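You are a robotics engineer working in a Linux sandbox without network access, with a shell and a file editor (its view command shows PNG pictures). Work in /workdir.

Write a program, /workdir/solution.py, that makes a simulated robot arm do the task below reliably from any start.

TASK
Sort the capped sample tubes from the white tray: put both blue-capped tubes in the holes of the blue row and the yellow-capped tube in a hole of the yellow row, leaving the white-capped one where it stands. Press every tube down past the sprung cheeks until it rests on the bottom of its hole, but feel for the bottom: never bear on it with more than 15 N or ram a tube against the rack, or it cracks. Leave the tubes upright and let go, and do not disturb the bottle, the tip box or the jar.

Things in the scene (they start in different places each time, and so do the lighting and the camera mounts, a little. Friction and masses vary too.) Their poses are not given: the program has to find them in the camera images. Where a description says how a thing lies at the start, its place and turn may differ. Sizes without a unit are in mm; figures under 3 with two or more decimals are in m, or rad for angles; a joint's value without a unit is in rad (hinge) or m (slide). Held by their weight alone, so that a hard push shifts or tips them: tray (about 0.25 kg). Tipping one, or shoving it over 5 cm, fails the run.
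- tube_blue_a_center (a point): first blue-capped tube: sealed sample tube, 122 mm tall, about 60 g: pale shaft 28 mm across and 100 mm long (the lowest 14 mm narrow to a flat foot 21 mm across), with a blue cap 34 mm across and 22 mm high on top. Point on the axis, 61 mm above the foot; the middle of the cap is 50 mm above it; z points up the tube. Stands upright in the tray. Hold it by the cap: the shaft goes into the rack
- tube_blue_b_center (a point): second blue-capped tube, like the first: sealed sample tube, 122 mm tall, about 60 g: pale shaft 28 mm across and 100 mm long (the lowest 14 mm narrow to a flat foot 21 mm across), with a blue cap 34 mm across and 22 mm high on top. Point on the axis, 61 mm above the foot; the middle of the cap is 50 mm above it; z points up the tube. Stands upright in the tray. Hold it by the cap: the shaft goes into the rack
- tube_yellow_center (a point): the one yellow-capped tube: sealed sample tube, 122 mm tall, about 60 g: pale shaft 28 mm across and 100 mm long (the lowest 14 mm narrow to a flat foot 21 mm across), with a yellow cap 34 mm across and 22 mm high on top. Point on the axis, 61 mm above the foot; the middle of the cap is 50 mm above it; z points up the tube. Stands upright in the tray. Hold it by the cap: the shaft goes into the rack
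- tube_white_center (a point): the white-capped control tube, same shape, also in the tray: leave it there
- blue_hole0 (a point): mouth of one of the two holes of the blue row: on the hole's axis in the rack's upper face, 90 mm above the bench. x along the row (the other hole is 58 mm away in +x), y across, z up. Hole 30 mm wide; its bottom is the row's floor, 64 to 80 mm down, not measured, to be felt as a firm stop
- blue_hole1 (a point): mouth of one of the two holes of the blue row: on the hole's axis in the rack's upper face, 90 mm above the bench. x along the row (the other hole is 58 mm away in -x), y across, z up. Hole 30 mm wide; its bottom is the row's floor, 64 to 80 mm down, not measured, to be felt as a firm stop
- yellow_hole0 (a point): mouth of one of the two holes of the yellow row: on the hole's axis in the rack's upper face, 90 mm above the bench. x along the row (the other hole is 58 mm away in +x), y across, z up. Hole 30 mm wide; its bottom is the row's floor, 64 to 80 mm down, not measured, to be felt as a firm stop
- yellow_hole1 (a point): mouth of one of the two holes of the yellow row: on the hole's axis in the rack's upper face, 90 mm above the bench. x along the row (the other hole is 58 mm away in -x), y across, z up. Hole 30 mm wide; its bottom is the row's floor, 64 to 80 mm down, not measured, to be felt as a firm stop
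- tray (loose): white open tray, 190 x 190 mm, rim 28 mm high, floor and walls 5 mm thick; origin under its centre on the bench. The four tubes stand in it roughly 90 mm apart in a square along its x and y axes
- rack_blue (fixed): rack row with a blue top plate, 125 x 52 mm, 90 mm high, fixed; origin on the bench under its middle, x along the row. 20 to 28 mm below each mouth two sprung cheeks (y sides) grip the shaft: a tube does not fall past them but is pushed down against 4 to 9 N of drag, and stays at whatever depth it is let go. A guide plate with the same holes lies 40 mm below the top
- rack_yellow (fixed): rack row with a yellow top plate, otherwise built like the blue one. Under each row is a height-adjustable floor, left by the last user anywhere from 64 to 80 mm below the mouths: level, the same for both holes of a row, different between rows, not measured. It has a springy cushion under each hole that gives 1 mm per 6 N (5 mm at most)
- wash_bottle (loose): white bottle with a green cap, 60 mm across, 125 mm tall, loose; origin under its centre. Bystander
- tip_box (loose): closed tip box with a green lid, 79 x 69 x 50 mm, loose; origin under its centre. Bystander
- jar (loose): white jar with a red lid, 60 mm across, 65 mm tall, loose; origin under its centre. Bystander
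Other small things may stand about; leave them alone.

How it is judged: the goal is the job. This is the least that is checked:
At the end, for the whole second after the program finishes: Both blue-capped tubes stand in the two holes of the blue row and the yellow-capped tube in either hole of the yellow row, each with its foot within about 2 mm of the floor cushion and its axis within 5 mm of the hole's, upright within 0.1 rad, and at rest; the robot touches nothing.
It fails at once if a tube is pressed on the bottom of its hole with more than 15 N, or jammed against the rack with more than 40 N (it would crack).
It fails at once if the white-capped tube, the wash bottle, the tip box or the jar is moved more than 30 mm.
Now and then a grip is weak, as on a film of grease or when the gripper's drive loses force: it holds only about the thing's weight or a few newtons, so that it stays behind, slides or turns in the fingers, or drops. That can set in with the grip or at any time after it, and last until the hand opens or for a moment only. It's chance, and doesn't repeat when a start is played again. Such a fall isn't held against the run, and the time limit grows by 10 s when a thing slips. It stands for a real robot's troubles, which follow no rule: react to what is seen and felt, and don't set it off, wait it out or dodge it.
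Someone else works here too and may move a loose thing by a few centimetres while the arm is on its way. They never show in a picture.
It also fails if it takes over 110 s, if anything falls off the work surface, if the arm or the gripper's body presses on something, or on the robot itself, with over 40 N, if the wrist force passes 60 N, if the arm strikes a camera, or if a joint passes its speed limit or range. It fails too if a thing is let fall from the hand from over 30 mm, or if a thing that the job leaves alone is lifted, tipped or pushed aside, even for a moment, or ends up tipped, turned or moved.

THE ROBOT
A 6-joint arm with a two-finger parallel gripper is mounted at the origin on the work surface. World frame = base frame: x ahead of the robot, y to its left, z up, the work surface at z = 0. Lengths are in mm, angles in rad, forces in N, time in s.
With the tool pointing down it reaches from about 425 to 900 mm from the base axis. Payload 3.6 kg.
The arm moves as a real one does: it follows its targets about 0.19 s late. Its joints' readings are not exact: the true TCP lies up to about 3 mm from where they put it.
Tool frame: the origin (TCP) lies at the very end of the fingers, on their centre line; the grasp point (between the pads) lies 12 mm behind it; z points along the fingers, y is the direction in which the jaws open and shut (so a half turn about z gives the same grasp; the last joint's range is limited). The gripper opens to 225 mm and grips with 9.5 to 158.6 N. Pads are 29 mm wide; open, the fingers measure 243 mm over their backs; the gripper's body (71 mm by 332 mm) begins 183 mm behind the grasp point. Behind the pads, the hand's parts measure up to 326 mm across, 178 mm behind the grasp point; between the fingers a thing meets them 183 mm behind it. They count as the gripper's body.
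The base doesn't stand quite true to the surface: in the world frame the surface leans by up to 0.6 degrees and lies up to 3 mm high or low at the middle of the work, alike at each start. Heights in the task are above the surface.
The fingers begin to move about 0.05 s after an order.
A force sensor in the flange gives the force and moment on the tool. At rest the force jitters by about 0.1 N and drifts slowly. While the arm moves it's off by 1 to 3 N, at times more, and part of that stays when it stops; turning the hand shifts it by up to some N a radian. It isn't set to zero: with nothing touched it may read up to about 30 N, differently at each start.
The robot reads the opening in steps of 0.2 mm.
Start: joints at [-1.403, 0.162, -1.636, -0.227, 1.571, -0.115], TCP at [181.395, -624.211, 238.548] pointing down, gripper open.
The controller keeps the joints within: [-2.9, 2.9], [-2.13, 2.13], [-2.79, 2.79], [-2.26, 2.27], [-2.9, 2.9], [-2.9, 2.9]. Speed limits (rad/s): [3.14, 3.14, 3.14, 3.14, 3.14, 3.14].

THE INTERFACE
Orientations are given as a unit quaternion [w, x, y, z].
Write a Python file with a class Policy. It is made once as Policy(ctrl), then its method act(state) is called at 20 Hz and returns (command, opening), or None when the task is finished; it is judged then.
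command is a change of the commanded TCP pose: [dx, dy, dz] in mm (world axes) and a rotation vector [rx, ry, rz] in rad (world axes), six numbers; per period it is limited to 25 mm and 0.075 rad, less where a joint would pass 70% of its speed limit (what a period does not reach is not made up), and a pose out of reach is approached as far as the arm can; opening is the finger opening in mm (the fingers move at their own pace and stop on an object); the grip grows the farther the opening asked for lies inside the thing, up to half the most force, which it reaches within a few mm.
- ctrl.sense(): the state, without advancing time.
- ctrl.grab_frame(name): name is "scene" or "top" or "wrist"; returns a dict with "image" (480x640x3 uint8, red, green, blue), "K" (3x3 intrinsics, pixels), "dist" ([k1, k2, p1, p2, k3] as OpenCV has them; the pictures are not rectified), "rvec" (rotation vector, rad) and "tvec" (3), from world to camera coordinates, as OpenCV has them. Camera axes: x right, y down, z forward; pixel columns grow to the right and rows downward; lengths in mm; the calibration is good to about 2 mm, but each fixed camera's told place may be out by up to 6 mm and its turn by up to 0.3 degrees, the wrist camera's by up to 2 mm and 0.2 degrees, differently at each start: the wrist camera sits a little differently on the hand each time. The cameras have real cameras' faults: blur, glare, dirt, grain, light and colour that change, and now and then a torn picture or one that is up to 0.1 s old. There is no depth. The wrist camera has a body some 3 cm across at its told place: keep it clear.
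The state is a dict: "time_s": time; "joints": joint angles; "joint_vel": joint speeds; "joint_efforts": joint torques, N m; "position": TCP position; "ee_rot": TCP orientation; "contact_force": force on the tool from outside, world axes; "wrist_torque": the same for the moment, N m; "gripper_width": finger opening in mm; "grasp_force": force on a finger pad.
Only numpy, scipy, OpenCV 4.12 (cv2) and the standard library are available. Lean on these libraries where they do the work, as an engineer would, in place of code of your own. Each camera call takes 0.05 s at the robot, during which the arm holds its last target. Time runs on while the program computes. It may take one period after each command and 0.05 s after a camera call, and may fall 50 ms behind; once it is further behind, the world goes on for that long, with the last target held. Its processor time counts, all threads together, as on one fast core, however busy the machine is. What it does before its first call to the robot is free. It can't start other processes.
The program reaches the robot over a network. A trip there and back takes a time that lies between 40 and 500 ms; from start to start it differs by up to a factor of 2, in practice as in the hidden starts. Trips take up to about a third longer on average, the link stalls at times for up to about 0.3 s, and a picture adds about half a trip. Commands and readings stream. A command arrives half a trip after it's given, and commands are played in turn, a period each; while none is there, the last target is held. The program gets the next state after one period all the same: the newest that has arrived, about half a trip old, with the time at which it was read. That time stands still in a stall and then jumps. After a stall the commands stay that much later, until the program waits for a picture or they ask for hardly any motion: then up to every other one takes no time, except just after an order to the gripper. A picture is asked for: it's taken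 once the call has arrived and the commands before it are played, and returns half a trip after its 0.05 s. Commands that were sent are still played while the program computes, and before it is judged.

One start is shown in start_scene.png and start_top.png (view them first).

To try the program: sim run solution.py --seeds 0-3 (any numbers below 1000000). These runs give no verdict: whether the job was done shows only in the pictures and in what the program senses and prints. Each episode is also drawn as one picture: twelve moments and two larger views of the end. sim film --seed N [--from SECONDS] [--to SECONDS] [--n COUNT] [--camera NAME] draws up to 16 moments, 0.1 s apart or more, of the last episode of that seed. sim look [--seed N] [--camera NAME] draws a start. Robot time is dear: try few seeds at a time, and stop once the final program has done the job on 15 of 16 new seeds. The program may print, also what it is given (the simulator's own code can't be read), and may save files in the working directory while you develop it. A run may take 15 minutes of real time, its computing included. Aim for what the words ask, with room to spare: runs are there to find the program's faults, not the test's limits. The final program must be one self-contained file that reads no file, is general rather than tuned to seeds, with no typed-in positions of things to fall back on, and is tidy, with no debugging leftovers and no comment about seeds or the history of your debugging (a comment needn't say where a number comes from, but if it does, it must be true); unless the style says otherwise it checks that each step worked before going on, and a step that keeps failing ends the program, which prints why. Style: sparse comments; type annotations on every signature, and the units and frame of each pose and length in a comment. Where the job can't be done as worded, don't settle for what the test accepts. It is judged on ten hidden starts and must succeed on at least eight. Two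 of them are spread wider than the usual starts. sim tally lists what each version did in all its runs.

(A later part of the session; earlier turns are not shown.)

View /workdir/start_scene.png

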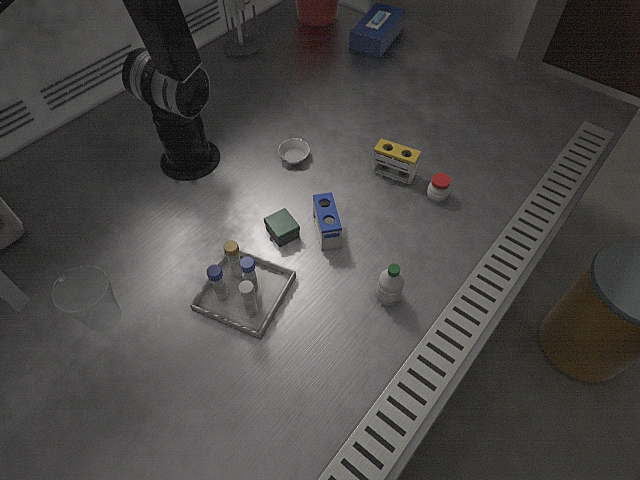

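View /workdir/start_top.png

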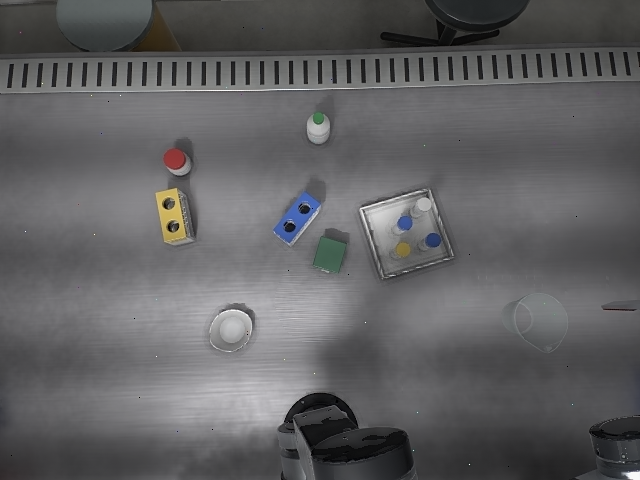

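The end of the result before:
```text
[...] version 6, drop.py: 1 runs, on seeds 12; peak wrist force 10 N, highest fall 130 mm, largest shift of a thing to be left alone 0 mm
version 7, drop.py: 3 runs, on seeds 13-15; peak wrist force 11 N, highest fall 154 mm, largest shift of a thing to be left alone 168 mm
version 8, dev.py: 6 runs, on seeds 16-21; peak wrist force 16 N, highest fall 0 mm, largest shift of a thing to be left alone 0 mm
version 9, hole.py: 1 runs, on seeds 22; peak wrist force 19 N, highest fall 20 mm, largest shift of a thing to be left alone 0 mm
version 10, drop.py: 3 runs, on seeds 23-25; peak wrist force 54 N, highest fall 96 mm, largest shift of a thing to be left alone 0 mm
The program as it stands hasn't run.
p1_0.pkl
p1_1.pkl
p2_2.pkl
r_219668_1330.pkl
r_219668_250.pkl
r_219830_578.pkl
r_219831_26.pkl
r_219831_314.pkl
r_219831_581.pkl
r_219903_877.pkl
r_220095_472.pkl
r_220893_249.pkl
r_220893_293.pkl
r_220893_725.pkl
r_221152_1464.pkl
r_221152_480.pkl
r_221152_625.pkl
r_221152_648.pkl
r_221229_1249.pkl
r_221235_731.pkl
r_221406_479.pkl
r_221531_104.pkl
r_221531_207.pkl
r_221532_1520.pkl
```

```bash
cd /workdir && sed -n 274,520p solution.py
```

```bash
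cd /workdir && sed -n 520,745p solution.py
```

```text
                                 at_height(top, CAP_FACE_RADIUS), np.full(3, 10.0), 5.0)
        if share > 0.5 and abs(fit[2] - CAP_FACE_RADIUS) < 1.8:
            caps.append(at_height(fit, STANDING_TOP))
    return caps


def find_white_cap(view: View, area: Array) -> Array:
    """Top, world [mm], of the plain pale disc that stands out best at the height of the caps."""
    step = 1.5  # mm
    level, cells = view.level_map(cv2.GaussianBlur(view.paleness, (0, 0), 0.8), area, STANDING_TOP, step)

    def ring(radius: float) -> Array:
        return np.array([np.roll(level, shift, axis=(0, 1))
                         for shift in np.rint(radius / step * circle(24)[:, :2]).astype(int)])

    inside = ring(CAP_RADIUS - 3)
    contrast = np.tanh((inside - ring(CAP_RADIUS + 2.5)) / 8)
    blotchy = np.tanh(np.abs(inside - (level + ring(7)) / 2) / 12)
    return cells.reshape(-1, 3)[np.argmax((contrast + 0.5 * np.abs(contrast) - blotchy).mean(0))]


def fit_cap(view: View, colour: str, top: Array, axes: Array, reach: float = 5.0) -> tuple[Array, float]:
    """Refine a cap's top, world [mm], moving it along two world axes only."""
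    normals = far_rim(view, top)
    rim = top + CAP_FACE_RADIUS * normals
    moved, share = fit_outline(view, view.chroma[colour], lambda p: (rim + p @ axes, normals),
                               np.zeros(2), np.full(2, 20.0), reach)
    return top + moved @ axes, share


def fit_foot(view: View, colour: str, top: Array, expected: Array) -> tuple[Array, float]:
    """Foot, world [mm], of a held tube, whose pale shaft is seen against the rack."""
    shaft = np.maximum(view.paleness - 0.7 * np.maximum(view.chroma[colour], 0), 10)
    facing = bearing(view.centre - top)
    axes = heading(facing + np.array([0, np.pi / 2]))
    normals = heading(facing + np.r_[np.linspace(-1.4, 1.4, 17), np.tile([-1.5, 1.5], 4)])
    rise = np.r_[np.zeros(17), np.repeat([8, 16, 24, 32], 2)]  # above the taper [mm]

    def foot_at(offset: Array) -> Array:
        return top + TUBE_LENGTH * unit(expected + offset @ axes - top)

    def outline(offset: Array) -> tuple[Array, Array]:
        foot = foot_at(offset)
        axis = unit(top - foot)
        shoulder = foot + np.outer(TAPER_LENGTH + rise, axis) + SHAFT_RADIUS * normals
        sole = foot + FOOT_RADIUS * normals
        taper_normals = normals * TAPER_LENGTH - axis * (SHAFT_RADIUS - FOOT_RADIUS)
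        taper_seen = (((view.centre - sole) * taper_normals).sum(1) > 0) & (rise == 0)
        return np.where(taper_seen[:, None], sole, shoulder), normals

    def merit(offset: Array) -> float:
        pixels, outward = view.image_normals(*outline(offset))
        inside, outside = (sample(shaft, pixels + k * outward) for k in (-1.2, 1.2))
        return float(np.tanh((inside - outside) / 25).mean() - 0.008 * np.linalg.norm(offset))

    trials = [np.array([x, y]) for x in np.arange(-15, 24, 1.5) for y in np.arange(-4.5, 5, 1.5)]
    offset, share = fit_outline(view, shaft, outline, max(trials, key=merit), np.full(2, 10.0), 2.5)
    return foot_at(offset), share


def find_lying_cap(view: View, rack: Rack, area: Array, standing: list[Array]) -> Optional[Array]:
    """Middle, world [mm], of a cap on its side: a patch of colour that is not the rack or a standing tube."""
    step, above_axis = 2.0, 3.0  # mm
    level, cells = view.level_map(tint_off_rack(view, rack, standing), area, CAP_RADIUS + above_axis, step)
    coloured = (level > max(0.5 * level.max(), 0.06)).astype(np.uint8)
    thick = cv2.morphologyEx(coloured, cv2.MORPH_OPEN, cv2.getStructuringElement(cv2.MORPH_ELLIPSE, (9, 9)))
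    _, labels, stats, _ = cv2.connectedComponentsWithStats(thick)
    sizes = stats[1:, cv2.CC_STAT_AREA] * step**2 / (2 * CAP_RADIUS * CAP_HEIGHT)
    misfit = np.r_[np.inf, np.abs(np.log(sizes / 1.2))]
    return cells[labels == misfit.argmin()].mean(0) - above_axis * UP if misfit.min() < 1.1 else None


def find_shaft(view: View, cap: Array) -> float:
    """Yaw [rad] from a lying cap, world [mm], to its tube's foot: where two straight edges run out from it."""
    along, across = np.mgrid[16:96:3.0, -20:20.1:1.0]
    flanks = [np.abs(side * across[0] - SHAFT_RADIUS + 1) < 4 for side in (-1, 1)]

    def edges(yaw: float) -> float:
        strip = cap + along[..., None] * heading(yaw) + across[..., None] * heading(yaw + np.pi / 2)
        slope = gaussian_filter1d(sample(view.paleness, view.project(strip)), 1.2, axis=1, order=1)
        inward = -np.sign(across[0]) * np.tanh(slope / 4).mean(0)
        return sum(np.maximum(inward, -0.6 * inward)[flank].max() for flank in flanks)

    yaws = np.linspace(-np.pi, np.pi, 180, endpoint=False)
    return float(yaws[gaussian_filter1d([edges(yaw) for yaw in yaws], 1.0, mode="wrap").argmax()])


def find_finger_room(view: View, cap: Array, yaw: float, racks: list[Rack]) -> tuple[float, bool]:
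    """How far from its cap [mm] a lying tube has most room for the fingers, and whether that room looks bare."""
    busy = view.busyness()

    def clutter(distance: float) -> float:
        radius = CAP_RADIUS if distance == 0 else SHAFT_RADIUS
        along, across = np.mgrid[-18:19:3.0, radius + 7:radius + 22:2.0]
        sites = np.array([at_height(cap, 10) + (distance + along[..., None]) * heading(yaw)
                          + side * across[..., None] * heading(yaw + np.pi / 2) for side in (-1, 1)])
        return np.mean(sample(busy, view.project(sites)) > 0.035) + 5 * sum(r.covers(sites).mean() for r in racks)

    best = min([0.0, *np.arange(30.0, 85.0, 5.0)], key=lambda d: clutter(d) + 0.0005 * abs(d - 45))
    return best, clutter(best) < 0.03


def find_clear_spot(view: View, near: Array) -> Array:
    """Bare bench within easy reach, world [mm], with room to stand a tube up, as near a point as may be."""
    step = 5.0  # mm
    bare = (view.busyness() < 0.035).astype(np.uint8)
    bare[OPEN_ROWS:] = 0
    level, cells = view.level_map(bare, WORK_AREA, 0.0, step)
    room = cv2.distanceTransform(level, cv2.DIST_L2, 5) * step
    reach = np.hypot(cells[..., 0], cells[..., 1])
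    usable = (reach > 470) & (reach < 720) & (cells[..., 0] > 420) & (np.abs(cells[..., 1]) < 500)
    merit = np.minimum(room, 120) - 0.04 * np.linalg.norm(cells - near, axis=-1)
    return cells[usable][merit[usable].argmax()]


# ---------------------------------------------------------------- moving

MAX_SPEED, MAX_TURN_SPEED, MAX_TILT_SPEED = 460.0, 1.4, 0.9  # mm/s, rad/s, rad/s
RAMP_TIME = 0.6  # s to full speed
VIEW_WIDTH, OPEN_WIDTH, GRIP_WIDTH = 190.0, 50.0, 18.0  # finger openings asked for [mm]
HELD_WIDTHS = (25.0, 36.0)  # openings read with a tube between the pads [mm]
FIRM_GRIP = 60.0  # N on a pad
TOUCH_FORCE, TOUCH_LEAD = 3.0, 3.5  # N; mm the command may run ahead of the last reading


def pointing_down(yaw: float) -> Rotation:
    """Tool orientation with the fingers down and tool x at yaw [rad] from world x."""
    return Rotation.from_euler("xz", [np.pi, yaw])


@dataclass
class Pose:
    position: Array  # TCP, world [mm]
    rotation: Rotation  # tool to world

    def to_world(self, point: Array) -> Array:
        return self.position + self.rotation.apply(point)

    def to_tool(self, point: Array) -> Array:
        return self.rotation.inv().apply(point - self.position)

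    def twist(self) -> float:
        """The hand's yaw [rad] from straight out of the base, which the last joint's range limits."""
        return wrap(bearing(self.rotation.apply([0, 1, 0])) + np.pi / 2 - bearing(self.position))


class Arm:
    """Motion and sensing; each generator yields one command a period."""

    def __init__(self, ctrl: Any) -> None:
        self.ctrl = ctrl
        self.state = ctrl.sense()
        self.target = self.measured()
        self.opening = float(self.state["gripper_width"])  # mm
        view = View(ctrl.grab_frame("wrist"))
        self.camera_centre = self.target.to_tool(view.centre)  # tool frame [mm]
        self.camera_turn = view.rotation * self.target.rotation  # tool to camera

    def measured(self) -> Pose:
        return Pose(np.array(self.state["position"], float),
                    Rotation.from_quat(self.state["ee_rot"], scalar_first=True))

    def pose_in(self, view: View) -> Pose:
        """Where the tool was when a wrist picture was taken."""
        rotation = view.rotation.inv() * self.camera_turn
        return Pose(view.centre - rotation.apply(self.camera_centre), rotation)

    def holds(self) -> bool:
        return HELD_WIDTHS[0] < self.state["gripper_width"] < HELD_WIDTHS[1]

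    def holds_firmly(self) -> bool:
        return self.holds() and self.state["grasp_force"] > FIRM_GRIP

    def step(self, shift: Array, turn: Array = np.zeros(3)) -> Steps:
        """Shift [mm] and turn [rad] the target, world axes."""
        self.target = Pose(self.target.position + shift, Rotation.from_rotvec(turn) * self.target.rotation)
        yield np.r_[shift, turn], self.opening

    def wait(self, periods: int) -> Steps:
        for _ in range(periods):
            yield from self.step(np.zeros(3))

    def move(self, position: Array, rotation: Optional[Rotation] = None, pace: float = 1.0,
             go_on: Callable[[], bool] = lambda: True) -> Steps:
        """Move the TCP straight to a world position [mm]; returns False if go_on cut the move short."""
        goal = Pose(position, self.target.rotation if rotation is None else rotation)
        shift = position - self.target.position
        turn = (goal.rotation * self.target.rotation.inv()).as_rotvec()
        twist = goal.twist() - self.target.twist()
        if abs(twist + bearing(position) - bearing(self.target.position) - turn[2]) > np.pi:
            turn -= 2 * np.pi * unit(turn)
        brisk = max(np.linalg.norm(shift) / MAX_SPEED, max(np.linalg.norm(turn), abs(twist)) / MAX_TURN_SPEED,
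                    np.linalg.norm(turn[:2]) / MAX_TILT_SPEED) / pace  # s it would take at full speed
        duration = brisk + RAMP_TIME if brisk > RAMP_TIME else 2 * np.sqrt(brisk * RAMP_TIME)
        speeds = tukey(int(duration / PERIOD) + 3, 2 * RAMP_TIME / max(duration, 2 * RAMP_TIME))[1:-1]
        for part in speeds / speeds.sum():
            if not go_on():
                return False
            yield from self.step(part * shift, part * turn)
        return True

    def move_to_height(self, height: float, pace: float = 1.0) -> Steps:
        """Move the TCP straight up or down to a world height [mm]."""
        yield from self.move(at_height(self.target.position, height), pace=pace)

    def lift(self, height: float) -> Steps:
        """Raise a held tube to a world height [mm], gently at first; returns False if it is lost."""
        return ((yield from self.move(self.target.position + 5 * UP, pace=0.3, go_on=self.holds))
                and (yield from self.move(at_height(self.target.position, height), go_on=self.holds)))

    def look(self, camera: str = "wrist", settle: int = 8) -> Steps:
        """Let the arm come to rest for some periods and return a View."""
        yield from self.wait(settle)
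        view = View(self.ctrl.grab_frame(camera))
        self.state = self.ctrl.sense()
        return view

    def grip(self) -> Steps:
        """Close the fingers; returns a View of what they hold."""
        yield from self.wait(5)
        self.opening = GRIP_WIDTH
        return (yield from self.look(settle=9))

    def release(self) -> Steps:
        self.opening = OPEN_WIDTH
        for _ in range(60):
            yield from self.wait(1)
            if self.state["gripper_width"] > HELD_WIDTHS[1] + 2:
                return
        raise Failure("the gripper does not open")

    def come_to_rest(self) -> Steps:
        """Wait for the arm to reach its target; returns the force reading there, world axes [N]."""
        readings = []
        for _ in range(30):
            yield from self.wait(1)
            if np.linalg.norm(self.state["position"] - self.target.position) < 1.8:
                readings.append(self.state["contact_force"])
            if len(readings) == 5:
                return np.mean(readings, axis=0)
        self.target = self.measured()
        return np.array(self.state["contact_force"])

    def feel_down(self, height: float) -> Steps:
        """Lower the TCP gently to a world height [mm]; returns True if it touches something first."""
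        zero = yield from self.come_to_rest()
        push = 0.0
```

```text
        push = 0.0
        for _ in range(int(12 / PERIOD)):
            level = self.state["position"][2]
            push = 0.35 * push + 0.65 * (self.state["contact_force"][2] - zero[2])
            if push > TOUCH_FORCE:
                yield from self.step((level - self.target.position[2]) * UP)
                return True
            if self.target.position[2] < height + 0.2:
                break
            room = self.target.position[2] - max(height, level - TOUCH_LEAD)
            yield from self.step(-np.clip(0.5 * room, 0, 0.6) * UP)
        return False


# ---------------------------------------------------------------- pressing a tube home

# Depths of the foot below the mouth [mm]
RIM_ZONE = 3.5  # either side of the mouth, where the foot could meet the plate
CHEEK_DEPTH = 31.0  # where the shaft starts to part the cheeks
FREE_DEPTH = 59.5  # safely above the highest floor
FLOOR_MARGIN = 7.5  # how far above a floor felt in the other hole the feeling starts
# How far the command may run ahead of the last reading [mm], which bounds the force however late the link is
FREE_LEAD, RIM_LEAD, FEEL_LEAD = 9.0, 2.4, 2.1
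CREEP, FEEL_STRIDE, FREE_STRIDE = 0.015, 0.2, 1.1  # mm a period
CUSHION_STIFFNESS = 6.0  # N/mm
FIRM_STOP, STOP_ABOVE_DRAG = 9.2, 4.5  # N; the bottom must exceed both the most drag and the drag felt
RIM_FORCE, JAM_FORCE = 5.0, 20.0  # N
LOWEST_FINGERTIPS = RACK_HEIGHT + 7.0  # world z [mm]


@dataclass
class Press:
    """One tube's way down its hole."""

    arm: Arm
    mouth_level: float  # world z [mm] of the TCP with the foot level with the mouth
    zero: Array  # force reading without contact, world axes [N]
    free_depth: float = FREE_DEPTH  # mm
    past_cheeks: bool = False
    slid: bool = False
    drag: float = 0.0  # N
    trace: list[tuple[float, float]] = field(default_factory=list)  # TCP z [mm], upward force [N]

    def depth(self, height: float) -> float:
        """Depth of the foot [mm] with the TCP at a world height [mm]."""
        return self.mouth_level - height

    def note(self, height: float, force: Array) -> None:
        """Follow the drag, and correct the depth if the cheeks come early because the tube has slid down."""
        if not self.trace or height < self.trace[-1][0] - 0.2:
            self.trace.append((height, force[2]))
        behind = [f for z, f in self.trace if 1.5 < z - height < 6.0]
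        if len(behind) >= 3:
            self.drag = float(np.median(behind))
        if not self.past_cheeks and self.drag > 2.0 and force[2] - 0.3 * np.hypot(*force[:2]) > 1.5:
            onset = next((z for z, f in self.trace if z - height < 8.0 and f > 2.0), height)
            self.mouth_level = max(self.mouth_level, onset + CHEEK_DEPTH)
            self.past_cheeks = True

    def goal(self, depth: float, push: float) -> float:
        """Deepest command [mm] that is safe after feeling push [N] at depth [mm]."""
        if depth < RIM_ZONE:
            return min(depth + FREE_LEAD, max(depth, -RIM_ZONE) + RIM_LEAD)
        cushion_top = depth - max(push - self.drag, 0.0) / CUSHION_STIFFNESS
        return min(depth + FREE_LEAD, max(cushion_top, self.free_depth) + FEEL_LEAD)

    def outcome(self, height: float, force: Array) -> Optional[str]:
        depth, push = self.depth(height), force[2]
        if not self.arm.holds():
            return "lost"
        if not self.arm.holds_firmly() and depth > CHEEK_DEPTH:
            return "weak"
        if depth > FREE_DEPTH and push > max(FIRM_STOP, self.drag + STOP_ABOVE_DRAG):
            return "bottom"
        if np.linalg.norm(force) > JAM_FORCE or (depth < RIM_ZONE + 2 and push > RIM_FORCE):
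            return "blocked"
        return "too low" if height < LOWEST_FINGERTIPS else None

    def run(self) -> Steps:
        """Push, giving way to side forces, until there is an outcome, and return it."""
        arm = self.arm
        self.trace.clear()
        force, stride = np.zeros(3), 0.0
        for _ in range(int(30 / PERIOD)):
            height = arm.state["position"][2]
            force = 0.35 * force + 0.65 * (arm.state["contact_force"] - self.zero)
            if arm.holds_firmly():
                self.note(height, force)
            outcome = self.outcome(height, force)
            if outcome is not None:
                return outcome
            depth, commanded = self.depth(height), self.depth(arm.target.position[2])
            most = FEEL_STRIDE if commanded > self.free_depth + FEEL_LEAD else min(stride + 0.2, FREE_STRIDE)
            stride = float(np.clip(0.5 * (self.goal(depth, force[2]) - commanded), CREEP, most))
            side = np.hypot(*force[:2])
            give = np.clip(0.015 * (side - 1.0), 0.0, 0.08) if depth > 0 else 0.0  # mm
            yield from arm.step(np.r_[give * force[:2] / max(side, 1.0), -stride])
        return "blocked"


# ---------------------------------------------------------------- the job

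# World heights of the TCP [mm]
VIEW_HEIGHT, TRAVEL_HEIGHT, CLEAR_HEIGHT, HOVER_HEIGHT = 300.0, 272.0, 180.0, 146.0
LYING_GRIP_HEIGHT, LEANING_GRIP_HEIGHT = 6.0, 10.0
GRIP_DEPTH = 26.0  # fingertips below the cap's top [mm]
APPROACH_GAP = 15.0  # foot above the mouth while it is lined up [mm]
LEAN = 0.61  # rad; the hand leans so far to grip a lying tube, and the rest of a right angle to stand it up
LYING_PITCH = 0.035  # rad by which a lying tube dips towards its foot
TRIES = 5


@dataclass
class Held:
    """A tube in the hand, tool frame [mm]."""

    top: Array
    foot: Array


def clear_yaw(cap: Array, others: list[Array]) -> float:
    """Hand yaw [rad] that keeps the open fingers clear of the other caps, world [mm], with little twist."""
    def merit(twist: float) -> float:
        axes = heading(bearing(cap) + twist + np.array([0, np.pi / 2]))
        fingers = np.array([PAD_HALF_WIDTH, OPEN_WIDTH / 2 + FINGER_THICKNESS])
        gaps = [np.linalg.norm(np.maximum(np.abs(axes @ (other - cap)) - fingers, 0)) - CAP_RADIUS for other in others]
        return min(gaps + [16.0]) - 2 * abs(twist)

    return bearing(cap) + max(np.linspace(-np.pi / 2, np.pi / 2, 25), key=merit)


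def across_lying(point: Array, yaw: float, lean: float = 0.0) -> Rotation:
    """Jaws across a tube that lies at a world point [mm] with its foot at yaw [rad], fingers leaning to the foot."""
    upright = pointing_down(bearing(point) + wrap(yaw - bearing(point), np.pi))
    return Rotation.from_rotvec(lean * heading(yaw - np.pi / 2)) * upright


class Policy:
    def __init__(self, ctrl: Any) -> None:
        self.arm = Arm(ctrl)
        self.racks: dict[str, Rack] = {}
        self.tray = np.zeros(3)  # middle of the tubes, world [mm]
        self.jaw_centre = 0.0  # tool y [mm] at which the wrist camera sees a gripped cap
        self.dropped = False  # whether any tube may be lying about
        self.steps = self.job()

    def act(self, state: dict) -> Optional[Command]:
        self.arm.state = state
        try:
            return next(self.steps, None)
        except Failure as failure:
            self.report(f"stopped: {failure}")
            return None

    def report(self, text: str) -> None:
        print(f"{self.arm.state['time_s']:5.1f} s  {text}")

    def job(self) -> Steps:
        yield from self.survey()
        # The hole nearer the base comes first, so that its tube does not hide the other from the wrist camera.
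        for colour, side in (("blue", -1), ("blue", 1), ("yellow", -1)):
            yield from self.sort_tube(self.racks[colour], side)
        self.report("all three tubes are seated")

    def survey(self) -> Steps:
        """Find the racks and the tray roughly with the fixed cameras."""
        scores = {"blue": 0.0, "yellow": 0.0}
        caps: list[Array] = []
        for camera in ("top", "scene") * 2:
            view = yield from self.arm.look(camera, settle=0)
            for colour in scores:
                rack, score = find_rack(view, colour)
                if score > scores[colour]:
                    self.racks[colour], scores[colour] = rack, score
            found = [cap for rack in self.racks.values() for cap in find_discs(view, rack, WORK_AREA)]
            groups = [[other for other in found if apart(cap, other) < 170] for cap in found]
            caps = max([caps, *groups], key=len)
            if min(scores.values()) > 0.78 and len(caps) >= 3:
                break
        if min(scores.values()) < 0.5 or not caps:
            raise Failure("the racks and tubes cannot be found in the pictures")
        self.tray = np.mean(caps, axis=0)

    def sort_tube(self, rack: Rack, side: int) -> Steps:
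        arm = self.arm
        lost_at = None  # world [mm]
        for _ in range(TRIES):
            cap = yield from self.find_tube(rack, lost_at)
            held = None if cap is None else (yield from self.grip_cap(rack, cap))
            seated = held is not None and (yield from self.insert(rack, side, held))
            lost_at = arm.measured().position
            if held is not None and not seated:
                self.report(f"the {rack.colour} tube slipped out of the hand")
                self.dropped = True
                seated = apart(lost_at, rack.mouth(side)) < 60 and (yield from self.press_dropped(rack, side))
            yield from arm.release()
            yield from arm.move_to_height(TRAVEL_HEIGHT)
            if seated:
                self.report(f"{rack.colour} tube seated")
                return
        raise Failure(f"a {rack.colour} tube could not be put in its hole")

    # ------------------------------------------------------------ picking

    def find_tube(self, rack: Rack, lost_at: Optional[Array]) -> Steps:
        """Hover over a standing tube, standing a fallen one up first; returns its top, world [mm], or None."""
        arm = self.arm
        sweep = [560 * heading(yaw) for yaw in (0.0, 0.6, -0.6)]
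        for place in ([] if lost_at is None else [lost_at]) + [self.tray] + sweep:
            arm.opening = VIEW_WIDTH
            yaw = bearing(place)
            yield from arm.move(at_height(place - 30 * heading(yaw), VIEW_HEIGHT), pointing_down(yaw))
            view = yield from arm.look(settle=6)
            if place is not self.tray:
                self.measure_rack(view, rack, None)
            area = around(place, 200 if place is self.tray else 300)
            caps = find_caps(view, rack, area)
            if not self.dropped:
                caps = caps or find_discs(view, rack, area)
            elif place is lost_at or not caps:
                lying = find_lying_cap(view, rack, area, caps)
                if lying is not None:
                    spot = find_clear_spot(view, lying)
                    return (yield from self.stand_up(rack, lying, find_shaft(view, lying), spot))
            caps = [cap for cap in caps if apart(cap, place) < 170]
            if caps:
```

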